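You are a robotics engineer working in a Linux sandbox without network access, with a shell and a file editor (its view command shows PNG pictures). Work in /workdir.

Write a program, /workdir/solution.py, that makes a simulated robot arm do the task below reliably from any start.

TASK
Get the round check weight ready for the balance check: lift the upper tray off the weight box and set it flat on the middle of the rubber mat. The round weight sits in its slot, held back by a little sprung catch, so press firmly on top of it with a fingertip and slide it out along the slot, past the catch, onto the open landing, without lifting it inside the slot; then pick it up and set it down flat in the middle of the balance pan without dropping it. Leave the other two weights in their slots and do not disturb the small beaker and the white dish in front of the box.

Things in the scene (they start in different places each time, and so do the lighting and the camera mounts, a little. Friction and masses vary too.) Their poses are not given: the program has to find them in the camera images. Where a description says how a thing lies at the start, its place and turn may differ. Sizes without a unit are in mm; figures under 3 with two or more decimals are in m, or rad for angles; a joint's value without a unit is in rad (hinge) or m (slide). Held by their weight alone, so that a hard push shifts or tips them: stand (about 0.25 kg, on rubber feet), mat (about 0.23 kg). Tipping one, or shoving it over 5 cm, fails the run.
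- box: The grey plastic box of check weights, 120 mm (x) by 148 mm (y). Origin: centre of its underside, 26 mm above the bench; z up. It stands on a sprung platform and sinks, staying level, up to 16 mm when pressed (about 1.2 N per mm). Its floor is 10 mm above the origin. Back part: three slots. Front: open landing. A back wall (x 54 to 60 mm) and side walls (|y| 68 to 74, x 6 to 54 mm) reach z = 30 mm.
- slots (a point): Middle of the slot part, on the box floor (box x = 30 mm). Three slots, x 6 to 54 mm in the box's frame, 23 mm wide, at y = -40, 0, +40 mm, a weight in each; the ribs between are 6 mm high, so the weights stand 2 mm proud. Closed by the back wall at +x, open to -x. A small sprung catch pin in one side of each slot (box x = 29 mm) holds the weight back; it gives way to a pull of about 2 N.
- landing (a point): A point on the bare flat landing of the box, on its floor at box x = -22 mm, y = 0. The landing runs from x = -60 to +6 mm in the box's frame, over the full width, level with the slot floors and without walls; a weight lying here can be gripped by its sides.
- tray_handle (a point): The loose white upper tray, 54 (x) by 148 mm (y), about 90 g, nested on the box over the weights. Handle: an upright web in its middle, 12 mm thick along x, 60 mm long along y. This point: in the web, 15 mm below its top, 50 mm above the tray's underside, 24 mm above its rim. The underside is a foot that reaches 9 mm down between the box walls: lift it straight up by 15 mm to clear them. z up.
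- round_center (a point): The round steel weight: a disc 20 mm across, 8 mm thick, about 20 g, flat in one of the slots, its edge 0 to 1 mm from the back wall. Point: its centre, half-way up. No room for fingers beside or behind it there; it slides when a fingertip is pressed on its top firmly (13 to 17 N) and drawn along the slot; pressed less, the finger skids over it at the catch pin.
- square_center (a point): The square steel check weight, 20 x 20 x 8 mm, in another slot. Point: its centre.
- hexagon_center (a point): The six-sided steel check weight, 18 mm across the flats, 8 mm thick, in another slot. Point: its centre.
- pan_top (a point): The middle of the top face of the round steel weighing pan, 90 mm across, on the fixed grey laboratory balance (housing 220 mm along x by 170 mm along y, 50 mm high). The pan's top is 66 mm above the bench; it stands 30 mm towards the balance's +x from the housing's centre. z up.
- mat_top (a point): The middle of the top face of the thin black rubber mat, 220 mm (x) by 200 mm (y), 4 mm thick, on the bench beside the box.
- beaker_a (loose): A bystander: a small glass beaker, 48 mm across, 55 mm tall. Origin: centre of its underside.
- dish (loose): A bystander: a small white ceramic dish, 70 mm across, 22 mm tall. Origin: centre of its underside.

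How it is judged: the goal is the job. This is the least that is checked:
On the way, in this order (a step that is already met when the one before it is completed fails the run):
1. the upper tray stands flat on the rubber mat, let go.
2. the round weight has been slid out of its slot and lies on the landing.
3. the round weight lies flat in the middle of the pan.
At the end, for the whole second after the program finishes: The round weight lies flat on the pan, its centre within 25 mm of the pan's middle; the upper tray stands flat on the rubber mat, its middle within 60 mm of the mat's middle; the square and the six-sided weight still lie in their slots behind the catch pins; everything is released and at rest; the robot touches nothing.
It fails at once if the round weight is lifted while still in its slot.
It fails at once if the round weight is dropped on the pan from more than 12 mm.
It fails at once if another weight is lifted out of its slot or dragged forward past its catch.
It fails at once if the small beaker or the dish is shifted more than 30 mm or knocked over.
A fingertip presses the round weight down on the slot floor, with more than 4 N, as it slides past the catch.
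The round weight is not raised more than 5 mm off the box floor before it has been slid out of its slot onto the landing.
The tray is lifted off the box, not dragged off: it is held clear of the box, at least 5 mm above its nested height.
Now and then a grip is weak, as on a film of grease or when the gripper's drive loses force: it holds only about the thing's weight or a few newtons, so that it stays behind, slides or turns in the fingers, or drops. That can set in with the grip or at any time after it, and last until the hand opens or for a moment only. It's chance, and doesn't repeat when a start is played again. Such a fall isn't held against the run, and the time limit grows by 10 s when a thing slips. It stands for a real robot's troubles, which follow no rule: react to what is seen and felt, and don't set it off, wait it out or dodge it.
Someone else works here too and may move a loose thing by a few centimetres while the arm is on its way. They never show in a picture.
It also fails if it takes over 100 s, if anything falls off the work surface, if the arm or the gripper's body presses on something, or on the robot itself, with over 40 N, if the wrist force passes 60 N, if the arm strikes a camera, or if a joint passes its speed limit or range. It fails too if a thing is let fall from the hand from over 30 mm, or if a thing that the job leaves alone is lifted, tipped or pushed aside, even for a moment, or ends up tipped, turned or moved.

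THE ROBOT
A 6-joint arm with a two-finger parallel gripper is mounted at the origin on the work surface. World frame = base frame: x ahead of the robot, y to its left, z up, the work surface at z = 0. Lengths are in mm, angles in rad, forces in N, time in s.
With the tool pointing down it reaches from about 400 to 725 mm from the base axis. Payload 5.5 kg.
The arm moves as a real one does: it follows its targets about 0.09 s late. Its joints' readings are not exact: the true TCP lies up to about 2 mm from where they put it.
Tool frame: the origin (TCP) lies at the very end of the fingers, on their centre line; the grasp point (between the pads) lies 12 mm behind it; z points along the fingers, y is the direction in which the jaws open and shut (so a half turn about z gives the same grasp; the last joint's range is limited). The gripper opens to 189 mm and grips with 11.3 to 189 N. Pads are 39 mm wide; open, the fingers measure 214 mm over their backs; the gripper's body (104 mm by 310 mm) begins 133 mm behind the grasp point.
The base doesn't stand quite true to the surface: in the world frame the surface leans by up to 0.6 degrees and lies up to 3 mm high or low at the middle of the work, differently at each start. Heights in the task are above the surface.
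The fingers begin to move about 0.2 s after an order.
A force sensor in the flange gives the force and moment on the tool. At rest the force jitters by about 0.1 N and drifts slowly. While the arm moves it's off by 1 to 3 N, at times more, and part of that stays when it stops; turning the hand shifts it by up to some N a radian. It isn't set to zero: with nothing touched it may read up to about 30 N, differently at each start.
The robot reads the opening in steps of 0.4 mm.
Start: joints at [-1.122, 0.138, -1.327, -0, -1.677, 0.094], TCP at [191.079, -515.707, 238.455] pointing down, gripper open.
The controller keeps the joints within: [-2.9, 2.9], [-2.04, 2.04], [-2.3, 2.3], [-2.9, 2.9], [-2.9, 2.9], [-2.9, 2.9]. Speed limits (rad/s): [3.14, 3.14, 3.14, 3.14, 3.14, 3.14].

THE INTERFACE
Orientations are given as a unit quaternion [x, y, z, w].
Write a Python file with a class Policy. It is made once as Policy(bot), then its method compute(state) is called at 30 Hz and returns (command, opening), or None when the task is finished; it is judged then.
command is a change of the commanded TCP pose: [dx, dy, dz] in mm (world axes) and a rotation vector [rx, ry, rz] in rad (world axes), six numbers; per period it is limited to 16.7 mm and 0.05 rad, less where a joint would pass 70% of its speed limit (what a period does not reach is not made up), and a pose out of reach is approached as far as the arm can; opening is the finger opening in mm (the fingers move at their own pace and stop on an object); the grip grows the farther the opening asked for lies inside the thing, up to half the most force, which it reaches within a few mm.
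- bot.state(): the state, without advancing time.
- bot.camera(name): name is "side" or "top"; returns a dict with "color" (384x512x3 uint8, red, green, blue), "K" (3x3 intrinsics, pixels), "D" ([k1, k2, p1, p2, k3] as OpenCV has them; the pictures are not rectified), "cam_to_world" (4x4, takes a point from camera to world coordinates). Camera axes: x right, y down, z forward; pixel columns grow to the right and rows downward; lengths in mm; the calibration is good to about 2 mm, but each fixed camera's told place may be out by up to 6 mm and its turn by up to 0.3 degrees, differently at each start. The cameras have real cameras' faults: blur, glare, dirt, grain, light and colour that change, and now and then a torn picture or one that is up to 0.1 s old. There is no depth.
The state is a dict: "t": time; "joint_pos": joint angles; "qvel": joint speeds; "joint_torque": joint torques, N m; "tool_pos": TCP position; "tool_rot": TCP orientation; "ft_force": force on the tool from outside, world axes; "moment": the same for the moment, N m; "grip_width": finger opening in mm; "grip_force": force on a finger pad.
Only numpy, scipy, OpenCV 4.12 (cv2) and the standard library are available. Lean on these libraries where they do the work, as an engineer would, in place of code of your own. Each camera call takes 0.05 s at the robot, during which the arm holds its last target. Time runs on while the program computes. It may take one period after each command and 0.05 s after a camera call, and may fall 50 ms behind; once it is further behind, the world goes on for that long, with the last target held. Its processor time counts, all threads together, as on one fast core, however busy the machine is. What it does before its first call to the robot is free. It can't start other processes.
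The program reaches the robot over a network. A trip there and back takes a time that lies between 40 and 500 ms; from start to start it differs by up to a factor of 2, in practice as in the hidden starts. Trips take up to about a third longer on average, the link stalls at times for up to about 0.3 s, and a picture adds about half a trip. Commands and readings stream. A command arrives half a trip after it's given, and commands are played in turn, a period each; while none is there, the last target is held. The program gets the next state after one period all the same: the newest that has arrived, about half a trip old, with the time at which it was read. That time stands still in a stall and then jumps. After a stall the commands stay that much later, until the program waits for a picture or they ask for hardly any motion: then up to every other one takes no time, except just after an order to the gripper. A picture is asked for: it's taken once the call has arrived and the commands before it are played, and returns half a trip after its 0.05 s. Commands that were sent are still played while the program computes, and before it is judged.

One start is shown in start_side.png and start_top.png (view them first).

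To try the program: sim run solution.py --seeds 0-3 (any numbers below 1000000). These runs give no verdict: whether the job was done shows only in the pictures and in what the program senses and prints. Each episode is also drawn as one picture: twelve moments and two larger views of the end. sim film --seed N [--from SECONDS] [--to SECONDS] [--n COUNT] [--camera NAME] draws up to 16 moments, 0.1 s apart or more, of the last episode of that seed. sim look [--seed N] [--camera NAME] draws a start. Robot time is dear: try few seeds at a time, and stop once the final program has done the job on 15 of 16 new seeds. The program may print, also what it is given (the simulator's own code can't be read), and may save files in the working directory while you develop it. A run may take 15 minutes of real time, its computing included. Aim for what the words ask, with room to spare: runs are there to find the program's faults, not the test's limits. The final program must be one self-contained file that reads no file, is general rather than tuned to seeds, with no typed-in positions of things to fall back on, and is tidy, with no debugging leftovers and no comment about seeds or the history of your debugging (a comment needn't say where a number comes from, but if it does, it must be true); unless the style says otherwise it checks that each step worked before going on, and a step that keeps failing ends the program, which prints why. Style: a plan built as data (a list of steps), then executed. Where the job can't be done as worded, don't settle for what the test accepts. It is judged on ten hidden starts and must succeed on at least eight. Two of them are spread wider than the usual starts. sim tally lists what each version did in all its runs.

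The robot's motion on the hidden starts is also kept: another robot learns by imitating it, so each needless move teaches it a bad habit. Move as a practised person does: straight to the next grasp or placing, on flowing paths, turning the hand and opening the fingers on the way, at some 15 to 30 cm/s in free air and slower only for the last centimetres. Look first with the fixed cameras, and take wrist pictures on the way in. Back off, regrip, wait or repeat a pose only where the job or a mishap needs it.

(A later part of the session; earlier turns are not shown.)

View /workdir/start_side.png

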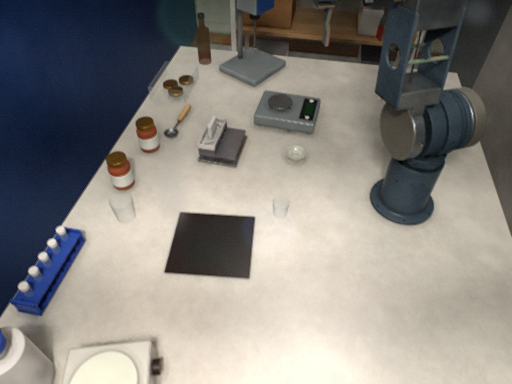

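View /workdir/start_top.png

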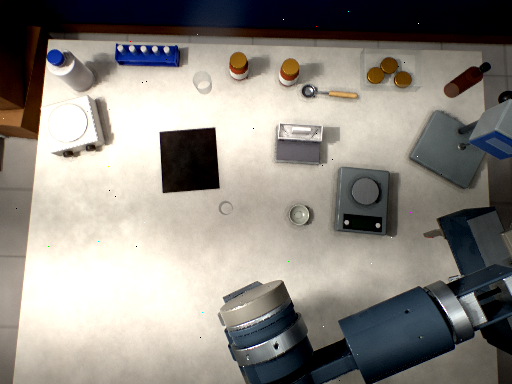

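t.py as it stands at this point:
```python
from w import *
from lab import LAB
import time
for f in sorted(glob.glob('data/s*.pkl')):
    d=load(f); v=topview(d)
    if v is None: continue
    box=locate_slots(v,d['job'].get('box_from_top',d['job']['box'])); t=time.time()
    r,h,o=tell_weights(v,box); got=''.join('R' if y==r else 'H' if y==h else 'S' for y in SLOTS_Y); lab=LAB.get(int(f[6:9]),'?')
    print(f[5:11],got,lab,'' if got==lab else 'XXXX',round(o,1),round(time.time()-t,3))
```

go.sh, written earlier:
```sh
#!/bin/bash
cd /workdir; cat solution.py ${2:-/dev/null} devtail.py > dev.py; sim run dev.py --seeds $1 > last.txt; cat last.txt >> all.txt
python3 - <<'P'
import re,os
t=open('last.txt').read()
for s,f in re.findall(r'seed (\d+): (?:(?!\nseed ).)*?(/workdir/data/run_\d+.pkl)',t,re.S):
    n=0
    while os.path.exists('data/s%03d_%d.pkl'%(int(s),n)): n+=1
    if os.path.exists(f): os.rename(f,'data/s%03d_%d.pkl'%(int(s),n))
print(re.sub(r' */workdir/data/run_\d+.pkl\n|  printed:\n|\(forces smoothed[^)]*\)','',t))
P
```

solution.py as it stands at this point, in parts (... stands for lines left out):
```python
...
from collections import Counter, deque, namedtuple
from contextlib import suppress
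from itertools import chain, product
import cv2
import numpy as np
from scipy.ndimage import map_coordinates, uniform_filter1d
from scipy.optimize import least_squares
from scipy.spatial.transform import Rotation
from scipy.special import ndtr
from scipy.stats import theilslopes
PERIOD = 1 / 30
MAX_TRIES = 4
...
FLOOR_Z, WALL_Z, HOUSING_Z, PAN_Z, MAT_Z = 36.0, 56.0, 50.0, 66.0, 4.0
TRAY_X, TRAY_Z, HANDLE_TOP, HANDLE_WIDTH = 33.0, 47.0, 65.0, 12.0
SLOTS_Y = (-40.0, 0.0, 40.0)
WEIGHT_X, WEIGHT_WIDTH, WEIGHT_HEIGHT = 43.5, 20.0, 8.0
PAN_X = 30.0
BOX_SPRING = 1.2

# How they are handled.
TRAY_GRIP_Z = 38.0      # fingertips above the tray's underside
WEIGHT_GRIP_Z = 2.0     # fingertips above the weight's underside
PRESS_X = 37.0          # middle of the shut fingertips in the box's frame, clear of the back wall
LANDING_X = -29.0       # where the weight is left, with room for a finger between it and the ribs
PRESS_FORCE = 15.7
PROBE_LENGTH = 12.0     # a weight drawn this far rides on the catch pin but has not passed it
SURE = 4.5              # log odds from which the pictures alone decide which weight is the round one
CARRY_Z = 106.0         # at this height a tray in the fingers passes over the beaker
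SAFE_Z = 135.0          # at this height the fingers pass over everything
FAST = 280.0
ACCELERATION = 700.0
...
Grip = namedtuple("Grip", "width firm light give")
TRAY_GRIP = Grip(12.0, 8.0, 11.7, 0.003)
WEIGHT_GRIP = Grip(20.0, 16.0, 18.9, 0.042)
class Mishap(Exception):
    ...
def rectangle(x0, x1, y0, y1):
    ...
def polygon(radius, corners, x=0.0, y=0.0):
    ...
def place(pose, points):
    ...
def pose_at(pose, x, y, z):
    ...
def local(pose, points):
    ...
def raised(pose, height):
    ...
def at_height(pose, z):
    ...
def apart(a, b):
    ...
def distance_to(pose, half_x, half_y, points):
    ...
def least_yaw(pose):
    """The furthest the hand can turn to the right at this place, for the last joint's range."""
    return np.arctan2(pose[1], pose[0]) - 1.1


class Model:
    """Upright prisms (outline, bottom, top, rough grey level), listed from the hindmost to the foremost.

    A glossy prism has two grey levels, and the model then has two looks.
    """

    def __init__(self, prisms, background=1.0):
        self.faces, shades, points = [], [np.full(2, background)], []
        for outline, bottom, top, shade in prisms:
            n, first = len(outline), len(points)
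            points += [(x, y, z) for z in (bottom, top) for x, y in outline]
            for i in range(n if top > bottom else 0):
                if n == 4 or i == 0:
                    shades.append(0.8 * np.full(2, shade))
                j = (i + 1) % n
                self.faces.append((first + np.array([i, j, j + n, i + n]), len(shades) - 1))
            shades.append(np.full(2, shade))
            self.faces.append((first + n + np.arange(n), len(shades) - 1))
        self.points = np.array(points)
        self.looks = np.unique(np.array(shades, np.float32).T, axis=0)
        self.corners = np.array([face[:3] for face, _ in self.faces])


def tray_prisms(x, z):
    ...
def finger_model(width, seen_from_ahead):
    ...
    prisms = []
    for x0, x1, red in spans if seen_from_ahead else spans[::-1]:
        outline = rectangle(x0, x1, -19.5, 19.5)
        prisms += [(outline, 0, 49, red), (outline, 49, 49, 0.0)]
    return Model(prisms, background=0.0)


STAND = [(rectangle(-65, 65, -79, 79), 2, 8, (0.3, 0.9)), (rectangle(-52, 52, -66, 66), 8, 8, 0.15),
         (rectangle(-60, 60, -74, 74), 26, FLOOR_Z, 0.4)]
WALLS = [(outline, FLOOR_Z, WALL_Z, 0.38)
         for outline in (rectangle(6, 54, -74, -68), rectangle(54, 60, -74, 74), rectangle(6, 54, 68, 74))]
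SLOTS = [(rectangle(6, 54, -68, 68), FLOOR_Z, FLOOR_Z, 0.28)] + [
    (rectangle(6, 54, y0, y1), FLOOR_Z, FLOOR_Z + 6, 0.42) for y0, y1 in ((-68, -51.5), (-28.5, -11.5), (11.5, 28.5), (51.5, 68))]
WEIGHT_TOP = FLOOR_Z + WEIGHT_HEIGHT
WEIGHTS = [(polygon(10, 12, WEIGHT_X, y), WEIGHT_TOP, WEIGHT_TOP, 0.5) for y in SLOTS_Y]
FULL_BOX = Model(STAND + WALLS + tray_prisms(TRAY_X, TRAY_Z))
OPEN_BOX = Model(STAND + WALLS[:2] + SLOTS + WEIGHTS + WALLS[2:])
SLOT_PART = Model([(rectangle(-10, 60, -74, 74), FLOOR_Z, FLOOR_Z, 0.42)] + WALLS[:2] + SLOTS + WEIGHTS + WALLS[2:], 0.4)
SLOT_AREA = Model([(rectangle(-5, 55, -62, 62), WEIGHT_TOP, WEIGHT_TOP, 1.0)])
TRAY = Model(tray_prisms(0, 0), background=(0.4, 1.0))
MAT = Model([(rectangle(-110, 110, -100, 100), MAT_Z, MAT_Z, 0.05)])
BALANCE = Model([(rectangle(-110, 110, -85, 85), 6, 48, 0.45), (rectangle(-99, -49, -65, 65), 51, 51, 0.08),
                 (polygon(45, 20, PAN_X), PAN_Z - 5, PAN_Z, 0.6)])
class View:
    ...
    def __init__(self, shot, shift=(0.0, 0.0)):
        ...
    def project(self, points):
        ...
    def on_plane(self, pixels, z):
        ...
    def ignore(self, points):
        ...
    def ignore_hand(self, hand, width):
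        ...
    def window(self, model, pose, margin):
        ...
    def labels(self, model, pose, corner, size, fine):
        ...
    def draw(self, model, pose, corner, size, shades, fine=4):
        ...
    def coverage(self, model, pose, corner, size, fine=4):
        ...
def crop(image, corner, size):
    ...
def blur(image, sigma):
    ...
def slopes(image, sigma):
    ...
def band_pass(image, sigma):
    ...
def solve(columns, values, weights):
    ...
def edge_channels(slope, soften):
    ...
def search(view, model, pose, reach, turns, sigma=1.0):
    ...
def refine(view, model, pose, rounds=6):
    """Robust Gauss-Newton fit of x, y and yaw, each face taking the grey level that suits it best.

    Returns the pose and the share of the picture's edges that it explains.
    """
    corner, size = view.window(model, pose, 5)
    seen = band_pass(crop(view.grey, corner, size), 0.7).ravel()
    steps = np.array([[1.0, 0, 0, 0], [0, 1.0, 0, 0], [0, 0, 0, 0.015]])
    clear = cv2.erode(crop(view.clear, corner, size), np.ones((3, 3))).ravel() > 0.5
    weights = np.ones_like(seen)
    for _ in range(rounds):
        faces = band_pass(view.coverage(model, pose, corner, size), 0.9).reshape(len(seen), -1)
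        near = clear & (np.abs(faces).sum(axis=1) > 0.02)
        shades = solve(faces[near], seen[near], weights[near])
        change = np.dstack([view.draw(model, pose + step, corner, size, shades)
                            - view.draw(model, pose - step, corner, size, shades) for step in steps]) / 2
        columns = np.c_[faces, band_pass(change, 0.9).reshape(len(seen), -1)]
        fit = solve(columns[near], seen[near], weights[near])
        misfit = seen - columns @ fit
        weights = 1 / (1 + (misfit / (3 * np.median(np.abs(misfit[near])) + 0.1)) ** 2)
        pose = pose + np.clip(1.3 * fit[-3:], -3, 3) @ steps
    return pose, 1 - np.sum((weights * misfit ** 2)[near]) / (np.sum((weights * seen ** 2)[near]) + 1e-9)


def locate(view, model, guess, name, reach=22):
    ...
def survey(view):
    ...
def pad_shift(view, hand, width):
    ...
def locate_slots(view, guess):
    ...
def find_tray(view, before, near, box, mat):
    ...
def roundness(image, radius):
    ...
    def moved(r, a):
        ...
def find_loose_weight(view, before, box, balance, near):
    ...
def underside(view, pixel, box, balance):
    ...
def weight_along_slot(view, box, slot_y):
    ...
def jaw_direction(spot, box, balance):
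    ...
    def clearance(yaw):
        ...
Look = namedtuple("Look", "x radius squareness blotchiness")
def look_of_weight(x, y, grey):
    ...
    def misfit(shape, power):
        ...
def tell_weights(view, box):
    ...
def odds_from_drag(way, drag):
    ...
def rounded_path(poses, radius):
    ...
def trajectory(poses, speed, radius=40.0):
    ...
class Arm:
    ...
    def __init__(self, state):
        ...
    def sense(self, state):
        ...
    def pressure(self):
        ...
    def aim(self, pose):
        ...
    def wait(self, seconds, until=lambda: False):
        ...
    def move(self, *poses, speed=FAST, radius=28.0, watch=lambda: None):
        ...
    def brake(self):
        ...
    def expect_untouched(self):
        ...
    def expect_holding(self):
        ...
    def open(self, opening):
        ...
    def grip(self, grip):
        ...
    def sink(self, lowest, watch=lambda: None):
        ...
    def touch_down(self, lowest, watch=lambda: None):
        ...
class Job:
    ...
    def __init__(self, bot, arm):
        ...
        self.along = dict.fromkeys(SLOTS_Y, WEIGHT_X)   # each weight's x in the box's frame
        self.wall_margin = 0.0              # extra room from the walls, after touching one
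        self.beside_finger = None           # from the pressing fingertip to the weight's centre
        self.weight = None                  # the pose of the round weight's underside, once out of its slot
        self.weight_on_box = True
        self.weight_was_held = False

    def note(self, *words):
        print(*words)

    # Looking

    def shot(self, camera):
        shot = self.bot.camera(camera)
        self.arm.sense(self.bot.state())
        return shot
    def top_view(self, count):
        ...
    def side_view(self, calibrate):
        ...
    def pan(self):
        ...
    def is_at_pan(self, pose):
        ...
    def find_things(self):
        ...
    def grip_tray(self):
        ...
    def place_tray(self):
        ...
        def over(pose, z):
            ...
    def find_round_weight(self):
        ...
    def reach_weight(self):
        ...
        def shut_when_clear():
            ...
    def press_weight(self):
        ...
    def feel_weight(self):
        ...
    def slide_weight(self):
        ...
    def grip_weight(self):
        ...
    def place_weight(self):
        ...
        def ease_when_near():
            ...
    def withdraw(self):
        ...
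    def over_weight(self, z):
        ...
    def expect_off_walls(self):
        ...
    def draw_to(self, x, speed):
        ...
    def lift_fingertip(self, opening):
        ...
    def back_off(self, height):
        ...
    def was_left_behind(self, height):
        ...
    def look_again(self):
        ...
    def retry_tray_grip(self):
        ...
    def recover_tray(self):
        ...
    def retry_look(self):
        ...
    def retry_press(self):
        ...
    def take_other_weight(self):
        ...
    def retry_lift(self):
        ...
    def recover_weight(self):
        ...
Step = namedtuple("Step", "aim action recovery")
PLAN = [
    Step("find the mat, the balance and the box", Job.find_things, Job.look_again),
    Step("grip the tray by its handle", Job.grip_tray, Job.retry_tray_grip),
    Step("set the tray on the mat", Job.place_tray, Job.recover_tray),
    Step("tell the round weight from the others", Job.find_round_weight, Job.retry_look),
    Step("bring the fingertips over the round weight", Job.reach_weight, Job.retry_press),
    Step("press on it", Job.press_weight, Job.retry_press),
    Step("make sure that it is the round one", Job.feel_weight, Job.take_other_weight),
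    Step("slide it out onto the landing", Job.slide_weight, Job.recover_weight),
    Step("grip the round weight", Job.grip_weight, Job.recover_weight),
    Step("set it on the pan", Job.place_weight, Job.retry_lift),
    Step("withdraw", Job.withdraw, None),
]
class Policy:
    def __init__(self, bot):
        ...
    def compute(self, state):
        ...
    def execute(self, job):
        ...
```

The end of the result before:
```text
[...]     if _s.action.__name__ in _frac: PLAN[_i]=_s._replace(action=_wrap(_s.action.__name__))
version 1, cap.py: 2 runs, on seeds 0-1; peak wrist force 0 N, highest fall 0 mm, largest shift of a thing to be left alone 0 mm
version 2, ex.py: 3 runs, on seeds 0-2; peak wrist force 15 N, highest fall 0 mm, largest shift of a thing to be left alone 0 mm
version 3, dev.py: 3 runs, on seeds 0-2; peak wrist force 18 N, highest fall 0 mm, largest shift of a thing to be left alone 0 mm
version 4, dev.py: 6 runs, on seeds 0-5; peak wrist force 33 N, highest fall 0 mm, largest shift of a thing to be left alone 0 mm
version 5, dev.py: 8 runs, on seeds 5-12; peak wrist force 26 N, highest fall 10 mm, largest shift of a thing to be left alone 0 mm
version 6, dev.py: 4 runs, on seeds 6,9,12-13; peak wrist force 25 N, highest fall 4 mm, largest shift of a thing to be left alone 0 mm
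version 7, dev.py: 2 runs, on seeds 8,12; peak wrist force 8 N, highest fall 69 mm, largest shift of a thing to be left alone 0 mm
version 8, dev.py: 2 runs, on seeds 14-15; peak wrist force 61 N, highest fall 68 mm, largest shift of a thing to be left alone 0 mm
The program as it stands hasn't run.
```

```bash
cd /workdir && python3 - <<'E'
s=open('solution.py').read()
def rep(a,b):
    global s
    assert s.count(a)==1,a
    s=s.replace(a,b)
rep("PRESS_X = 37.0 ","PRESS_X = 36.0 ")
rep("    A glossy prism has two grey levels, and the model then has two looks.","    A glossy prism has two grey levels: the model then has two looks, and fits trust that prism less.")
rep("""        self.corners = np.array([face[:3]""","""        self.glossy = [label for _, label in self.faces if np.ptp(shades[label]) > 0]
        self.corners = np.array([face[:3]""")
rep("8, 8, 0.15),","8, 8, (0.15, 0.2)),")
rep("""        faces = band_pass(view.coverage(model, pose, corner, size), 0.9).reshape(len(seen), -1)
        near = clear & (np.abs(faces).sum(axis=1) > 0.02)
        shades = solve(faces[near], seen[near], weights[near])
""","""        coverage = view.coverage(model, pose, corner, size)
        trust = 1 - 0.8 * np.clip(2 * blur(coverage[..., model.glossy].sum(axis=2), 1.0), 0, 1).ravel()
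        faces = band_pass(coverage, 0.9).reshape(len(seen), -1)
        near = clear & (np.abs(faces).sum(axis=1) > 0.02)
        shades = solve(faces[near], seen[near], (trust * weights)[near])
""")
rep("fit = solve(columns[near], seen[near], weights[near])","fit = solve(columns[near], seen[near], (trust * weights)[near])")
rep("(3 * np.median(np.abs(misfit[near]))","(5 * np.median(np.abs(misfit[near]))")
rep("""    return pose, 1 - np.sum((weights * misfit ** 2)[near]) / (np.sum((weights * seen ** 2)[near]) + 1e-9)""",
"""    weights = (trust * weights)[near]
    return pose, 1 - weights @ misfit[near] ** 2 / (weights @ seen[near] ** 2 + 1e-9)""")
open('solution.py','w').write(s)
E
cat ev.py; cat > v3.py <<'E'
from ev import *
import time
print(FULL_BOX.glossy, TRAY.glossy)
C=[];seen=set();A=[]
for c in cases():
    if 'press' in c and c['name'][:4] not in seen:
        seen.add(c['name'][:4]); t0=time.time(); c['t']=survey(View(c['top']))[2]; t1=time.time(); c['tp']=locate_slots(c['open'],c['t']); c['press'].K[:2,2]+=c['grip_sh']-c['press_sh']
        g=locate(c['grip'],FULL_BOX,c['t'],''); t2=time.time(); p=locate(c['press'],OPEN_BOX,c['t'],''); t3=time.time()
        A.append(np.r_[(p-g)[[0,1,3]],(g-c['tp'])[[0,1,3]],(p-c['tp'])[[0,1,3]]]*([1,1,100]*3))
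        print(c['name'],A[-1].round(1),round(t1-t0,2),round(t3-t2,2),refine(c['grip'],FULL_BOX,g,2)[1].round(2),refine(c['press'],OPEN_BOX,p,2)[1].round(2))
print(np.mean(A,0).round(1),np.std(A,0).round(1))
E
python3 v3.py; cat lab.py; python3 t.py | tail -30
```

```text
from w import *
import solution as S, itertools
def cases():
    C=[]
    for f in sorted(glob.glob('data/s*.pkl')):
        d=load(f); c={'name':f[5:11],'top':pics(d,'find_things','top')[0][2],'job':d['job']}
        for k,tag in (('grip','grip_tray'),('press','press_weight'),('press','reach_weight')):
            P=pics(d,tag,'side')
            if P:
                p=P[0]; sh=pad_shift(View(p[2]),hp(p[3]),p[3]['grip_width']); v=View(p[2],sh if sh is not None else 0); v.ignore_hand(hp(p[3]),p[3]['grip_width']); c[k]=v; c[k+'_p']=p; c[k+'_sh']=sh
        c['open']=topview(d); C.append(c)
    return C
T=np.radians([-12,-8,-4,0,4,8,12])
if __name__=='__main__':
  C=cases()
  for c in C:
    g=c['job']['box'].copy()
    if c['name']=='s008_0': g=np.array([494,1,0,.2])
    if c['name']=='s012_0': g=np.array([586,156,0,-.23])
    c['truth']=refine(c['grip'],FULL_BOX,search(c['grip'],FULL_BOX,g,2,T[2:5])[0])
    c['ttop']=refine(View(c['top']),FULL_BOX,search(View(c['top']),FULL_BOX,c['truth'],4,T[3:4])[0])
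  def margin(v,m,t,reach,turns,sig=1.):
    p,s=search(v,m,t,reach,turns,sig); return np.linalg.norm((p-t)[:2]),s
  for sg,us,so,ts in [(1,0,1,1),(.7,.7,1,.1),(.7,.7,2,.1),(.7,.7,1,.03),(.5,.87,1,.1),(.5,.87,2,.03),(0,1,1,.1),(0,1,2,.03)]:
    S.SIGNED,S.UNSIGNED,S.SOFT,S.TSOFT=sg,us,so,ts; print(sg,us,so,ts)
    for k,m in (('top',FULL_BOX),('grip',FULL_BOX),('open',OPEN_BOX),('press',OPEN_BOX)):
        r=np.array([margin(View(c[k]) if k=='top' else c[k],m,c['ttop'] if k in('top','open') else c['truth'],22,T) for c in C if c.get(k) is not None])
        print('  ',k,r[:,0].round().astype(int),'score min/med',r[:,1].min().round(2),np.median(r[:,1]).round(2))
[1, 2, 3, 4, 5, 6] []
s000_0 [-0.8  0.9  1.7  0.4 -1.5  0.2 -0.3 -0.6  1.9] 0.74 0.11 0.85 0.91
s001_0 [ 0.7  1.9 -0.   1.8 -1.6  0.2  2.5  0.3  0.2] 0.78 0.13 0.71 0.91
s002_0 [-0.5  1.5  2.3 -5.2  2.2 -3.  -5.6  3.7 -0.6] 0.89 0.14 0.77 0.88
s003_0 [-3.4  1.   0.1 -0.3  5.1  0.  -3.7  6.1  0.1] 0.71 0.11 0.64 0.63
s004_0 [-1.7  1.  -0.3  4.7 -4.6  0.7  3.  -3.6  0.5] 0.72 0.17 0.76 0.78
s005_1 [-1.7 -0.   0.8  0.2  5.6 -0.7 -1.5  5.5  0.1] 0.76 0.12 0.9 0.87
s006_0 [-0.7 -0.8  0.2 -0.5  4.3 -0.8 -1.2  3.6 -0.6] 0.87 0.17 0.85 0.93
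s007_0 [-1.9  0.5  2.7 -0.6  0.6 -2.  -2.5  1.1  0.7] 0.89 0.13 0.69 0.79
s008_0 [-0.3 -0.8 -0.  -0.1 16.2  1.9 -0.4 15.4  1.9] 0.81 0.11 0.46 0.61
s009_0 [-0.4  2.8 -0.2 -4.1  1.2 -0.5 -4.5  4.  -0.7] 0.75 0.11 0.74 0.79
s010_0 [-0.7 -0.4  0.4  4.4 -1.7  0.6  3.7 -2.1  1. ] 0.77 0.11 0.84 0.89
s011_0 [-3.4  1.2  1.   6.9  3.6 -1.3  3.5  4.8 -0.3] 0.77 0.13 0.76 0.71
s012_1 [-1.2  0.  -0.6 -2.1 -3.9  0.4 -3.3 -3.9 -0.2] 0.75 0.15 0.58 0.82
s013_0 [-1.5  1.2  1.2 -6.7 -0.9 -0.4 -8.3  0.3  0.8] 0.78 0.14 0.85 0.93
[-1.2  0.7  0.7 -0.1  1.8 -0.3 -1.3  2.5  0.3] [1.1 1.  1.  3.6 5.1 1.2 3.5 4.8 0.8]
LAB={0:'HSR',1:'SRH',2:'SHR',3:'RHS',4:'SRH',5:'HSR',6:'SHR',7:'RHS',8:'SHR',9:'HRS',10:'SHR',11:'RSH'}
s000_0 HSR HSR  4.6 0.019
s000_1 HSR HSR  7.7 0.021
s001_0 SRH SRH  8.0 0.02
s001_1 SRH SRH  7.7 0.027
s002_0 SHR SHR  6.3 0.028
s002_1 SHR SHR  5.9 0.035
s003_0 RHS RHS  3.6 0.048
s004_0 SRH SRH  11.2 0.02
s005_1 HSR HSR  1.2 0.025
s006_0 SHR SHR  6.3 0.037
s006_1 SHR SHR  6.0 0.033
s007_0 RHS RHS  6.5 0.027
s008_0 SHR SHR  8.7 0.034
s009_0 HRS HRS  4.8 0.029
s009_1 HRS HRS  4.5 0.033
s010_0 SHR SHR  4.0 0.035
s011_0 RSH RSH  6.6 0.025
s012_1 SRH ? XXXX 5.1 0.019
s013_0 HRS ? XXXX 5.5 0.02
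```

```bash
cd /workdir && python3 - <<'E'
import re
s=open('solution.py').read()
s=s.replace('''    def note(self, *words):
        print(*words)

''','')
s=re.sub(r'\n +self\.note\(.*\)(?=\n)','',s)
s=re.sub(r'\n +print\("disc score".*\)(?=\n)','',s)
s=re.sub(r'\n +setattr\(.*\)(?=\n)','',s)
open('solution.py','w').write(s)
t=open('devtail.py').read()
t+='''
def _say(name,j):
    a=j.arm
    if name=='grip_tray': return 'box',j.box,'tray',j.tray,'w %.1f sq %.0f'%(a.width,a.squeeze)
    if name=='place_tray': return 'dz %.1f sq %.0f'%(a.pose[2]-MAT_Z-TRAY_GRIP_Z,a.squeeze)
    if name=='find_round_weight': return j.slot,j.other_slot,round(j.odds,1),j.box-j.box_from_top
    if name=='reach_weight': return j.box,'off',j.top_offset
    if name=='press_weight': return 'bench %.1f p %.1f'%(j.bench_z,a.pressure),
    if name=='feel_weight': return round(j.odds,1),
    if name=='grip_weight': return 'width %.1f'%(a.width+a.squeeze*WEIGHT_GRIP.give),'weight',j.weight
    if name=='place_weight': return 'dz %.1f'%(a.pose[2]-j.pan()[2]-WEIGHT_GRIP_Z),
    return ()
class _Act:
    def __init__(s,f,name): s.f=f; s.name=name
    def __eq__(s,o): return getattr(o,'__name__',None)==s.name
    def __hash__(s): return hash(s.name)
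    def __call__(s,j):
        yield from s.f(j)
        w=_say(s.name,j)
        if w: print('  %.1f'%j.bot.state()['t'],s.name,*w)
_names=['find_things','grip_tray','place_tray','find_round_weight','reach_weight','press_weight','feel_weight','slide_weight','grip_weight','place_weight','withdraw']
for _i,_s in enumerate(PLAN): PLAN[_i]=_s._replace(action=_Act(_s.action,_names[_i]))
'''
open('devtail.py','w').write(t)
E
grep -n "note\|setattr" solution.py; python3 -m pyflakes solution.py 2>/dev/null; ./go.sh 8,12,14,15
```

```text
seed 8: ran (29.36 s, 1.17 s of it while the program computed)
  peaks : {'wrist_N': 28.37, 'joint_speed': 0.22}; upsets: ['mat was moved 16 mm at 7.9 s']
      6.0 grip_tray box [492.74  11.8    0.     0.22] tray None w 11.7 sq 94
      11.4 place_tray d z   0 . 6   s q   1 4
      12.2 find_round_weight 40.0 0.0 8.7 [-1.18 20.14  0.    0.  ]
      15.2 reach_weight [493.14   6.5    0.     0.22] off [-0.79 14.84  0.    0.  ]
    Could not press on it: the fingertip came down on the box's wall.
      17.5 reach_weight [492.48   3.13   0.     0.22] off [-1.45 11.47  0.    0.  ]
      18.9 press_weight bench 1.2 p 13.3
      18.9 feel_weight 8.7
      23.3 grip_weight width 20.4 weight [451.05  35.    37.24   0.22]
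      27.0 place_weight dz -0.8
    Done: the tray is on the mat and the round weight on the pan.
seed 12: ran (28.8 s, 1.16 s of it while the program computed)
  peaks : {'wrist_N': 23.09, 'joint_speed': 0.26}
      6.4 grip_tray box [587.54 153.12   0.    -0.23] tray None w 11.7 sq 94
    Could not set the tray on the mat: it slipped from the fingers.
      10.2 grip_tray box [585.44 152.36   0.    -0.23] tray None w 11.7 sq 94
      13.8 place_tray d z   5 . 3   s q   1 2
      14.5 find_round_weight 0.0 40.0 4.5 [-3.81 -5.51  0.   -0.  ]
      17.3 reach_weight [586.33 155.04   0.    -0.23] off [-2.92 -2.83  0.    0.  ]
      18.6 press_weight bench 3.6 p 13.3
      18.6 feel_weight 4.5
      22.7 grip_weight width 19.6 weight [554.17 159.68  39.59  -0.23]
      26.4 place_weight dz -2.0
    Done: the tray is on the mat and the round weight on the pan.
seed 14: ran (25.57 s, 1.04 s of it while the program computed)
  peaks : {'wrist_N': 21.2, 'joint_speed': 0.22}
      6.1 grip_tray box [515.42  97.91   0.     0.24] tray None w 11.7 sq 94
      10.6 place_tray d z   - 1 . 7   s q   1 2
      11.2 find_round_weight 40.0 0.0 5.7 [ 0.81 -1.05  0.   -0.01]
      13.8 reach_weight [513.55  97.22   0.     0.25] off [-1.06 -1.74  0.    0.  ]
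      15.1 press_weight bench 1.7 p 13.3
      15.1 feel_weight 5.7
      19.3 grip_weight width 19.8 weight [471.31 127.14  37.69   0.25]
      23.2 place_weight dz 0.7
    Done: the tray is on the mat and the round weight on the pan.
seed 15: ran (25.62 s, 0.91 s of it while the program computed)
  peaks : {'wrist_N': 22.1, 'joint_speed': 0.28}
      5.7 grip_tray box [496.76 -19.42   0.    -0.31] tray None w 11.7 sq 95
      10.3 place_tray d z   2 . 4   s q   1 1
      10.9 find_round_weight 40.0 -40.0 6.6 [-1.86  6.11  0.    0.  ]
      13.8 reach_weight [497.07 -21.37   0.    -0.32] off [-1.56  4.15  0.    0.  ]
      15.2 press_weight bench -0.9 p 13.2
      15.2 feel_weight 6.6
      19.3 grip_weight width 20.3 weight [477.69  24.79  35.08  -0.32]
      23.2 place_weight dz -2.7
    Done: the tray is on the mat and the round weight on the pan.
seed 8 drawn, picture: /workdir/pics/film_34_8.png
seed 12 drawn, picture: /workdir/pics/film_34_12.png
seed 14 drawn, picture: /workdir/pics/film_34_14.png
seed 15 drawn, picture: /workdir/pics/film_34_15.png
4 run
```

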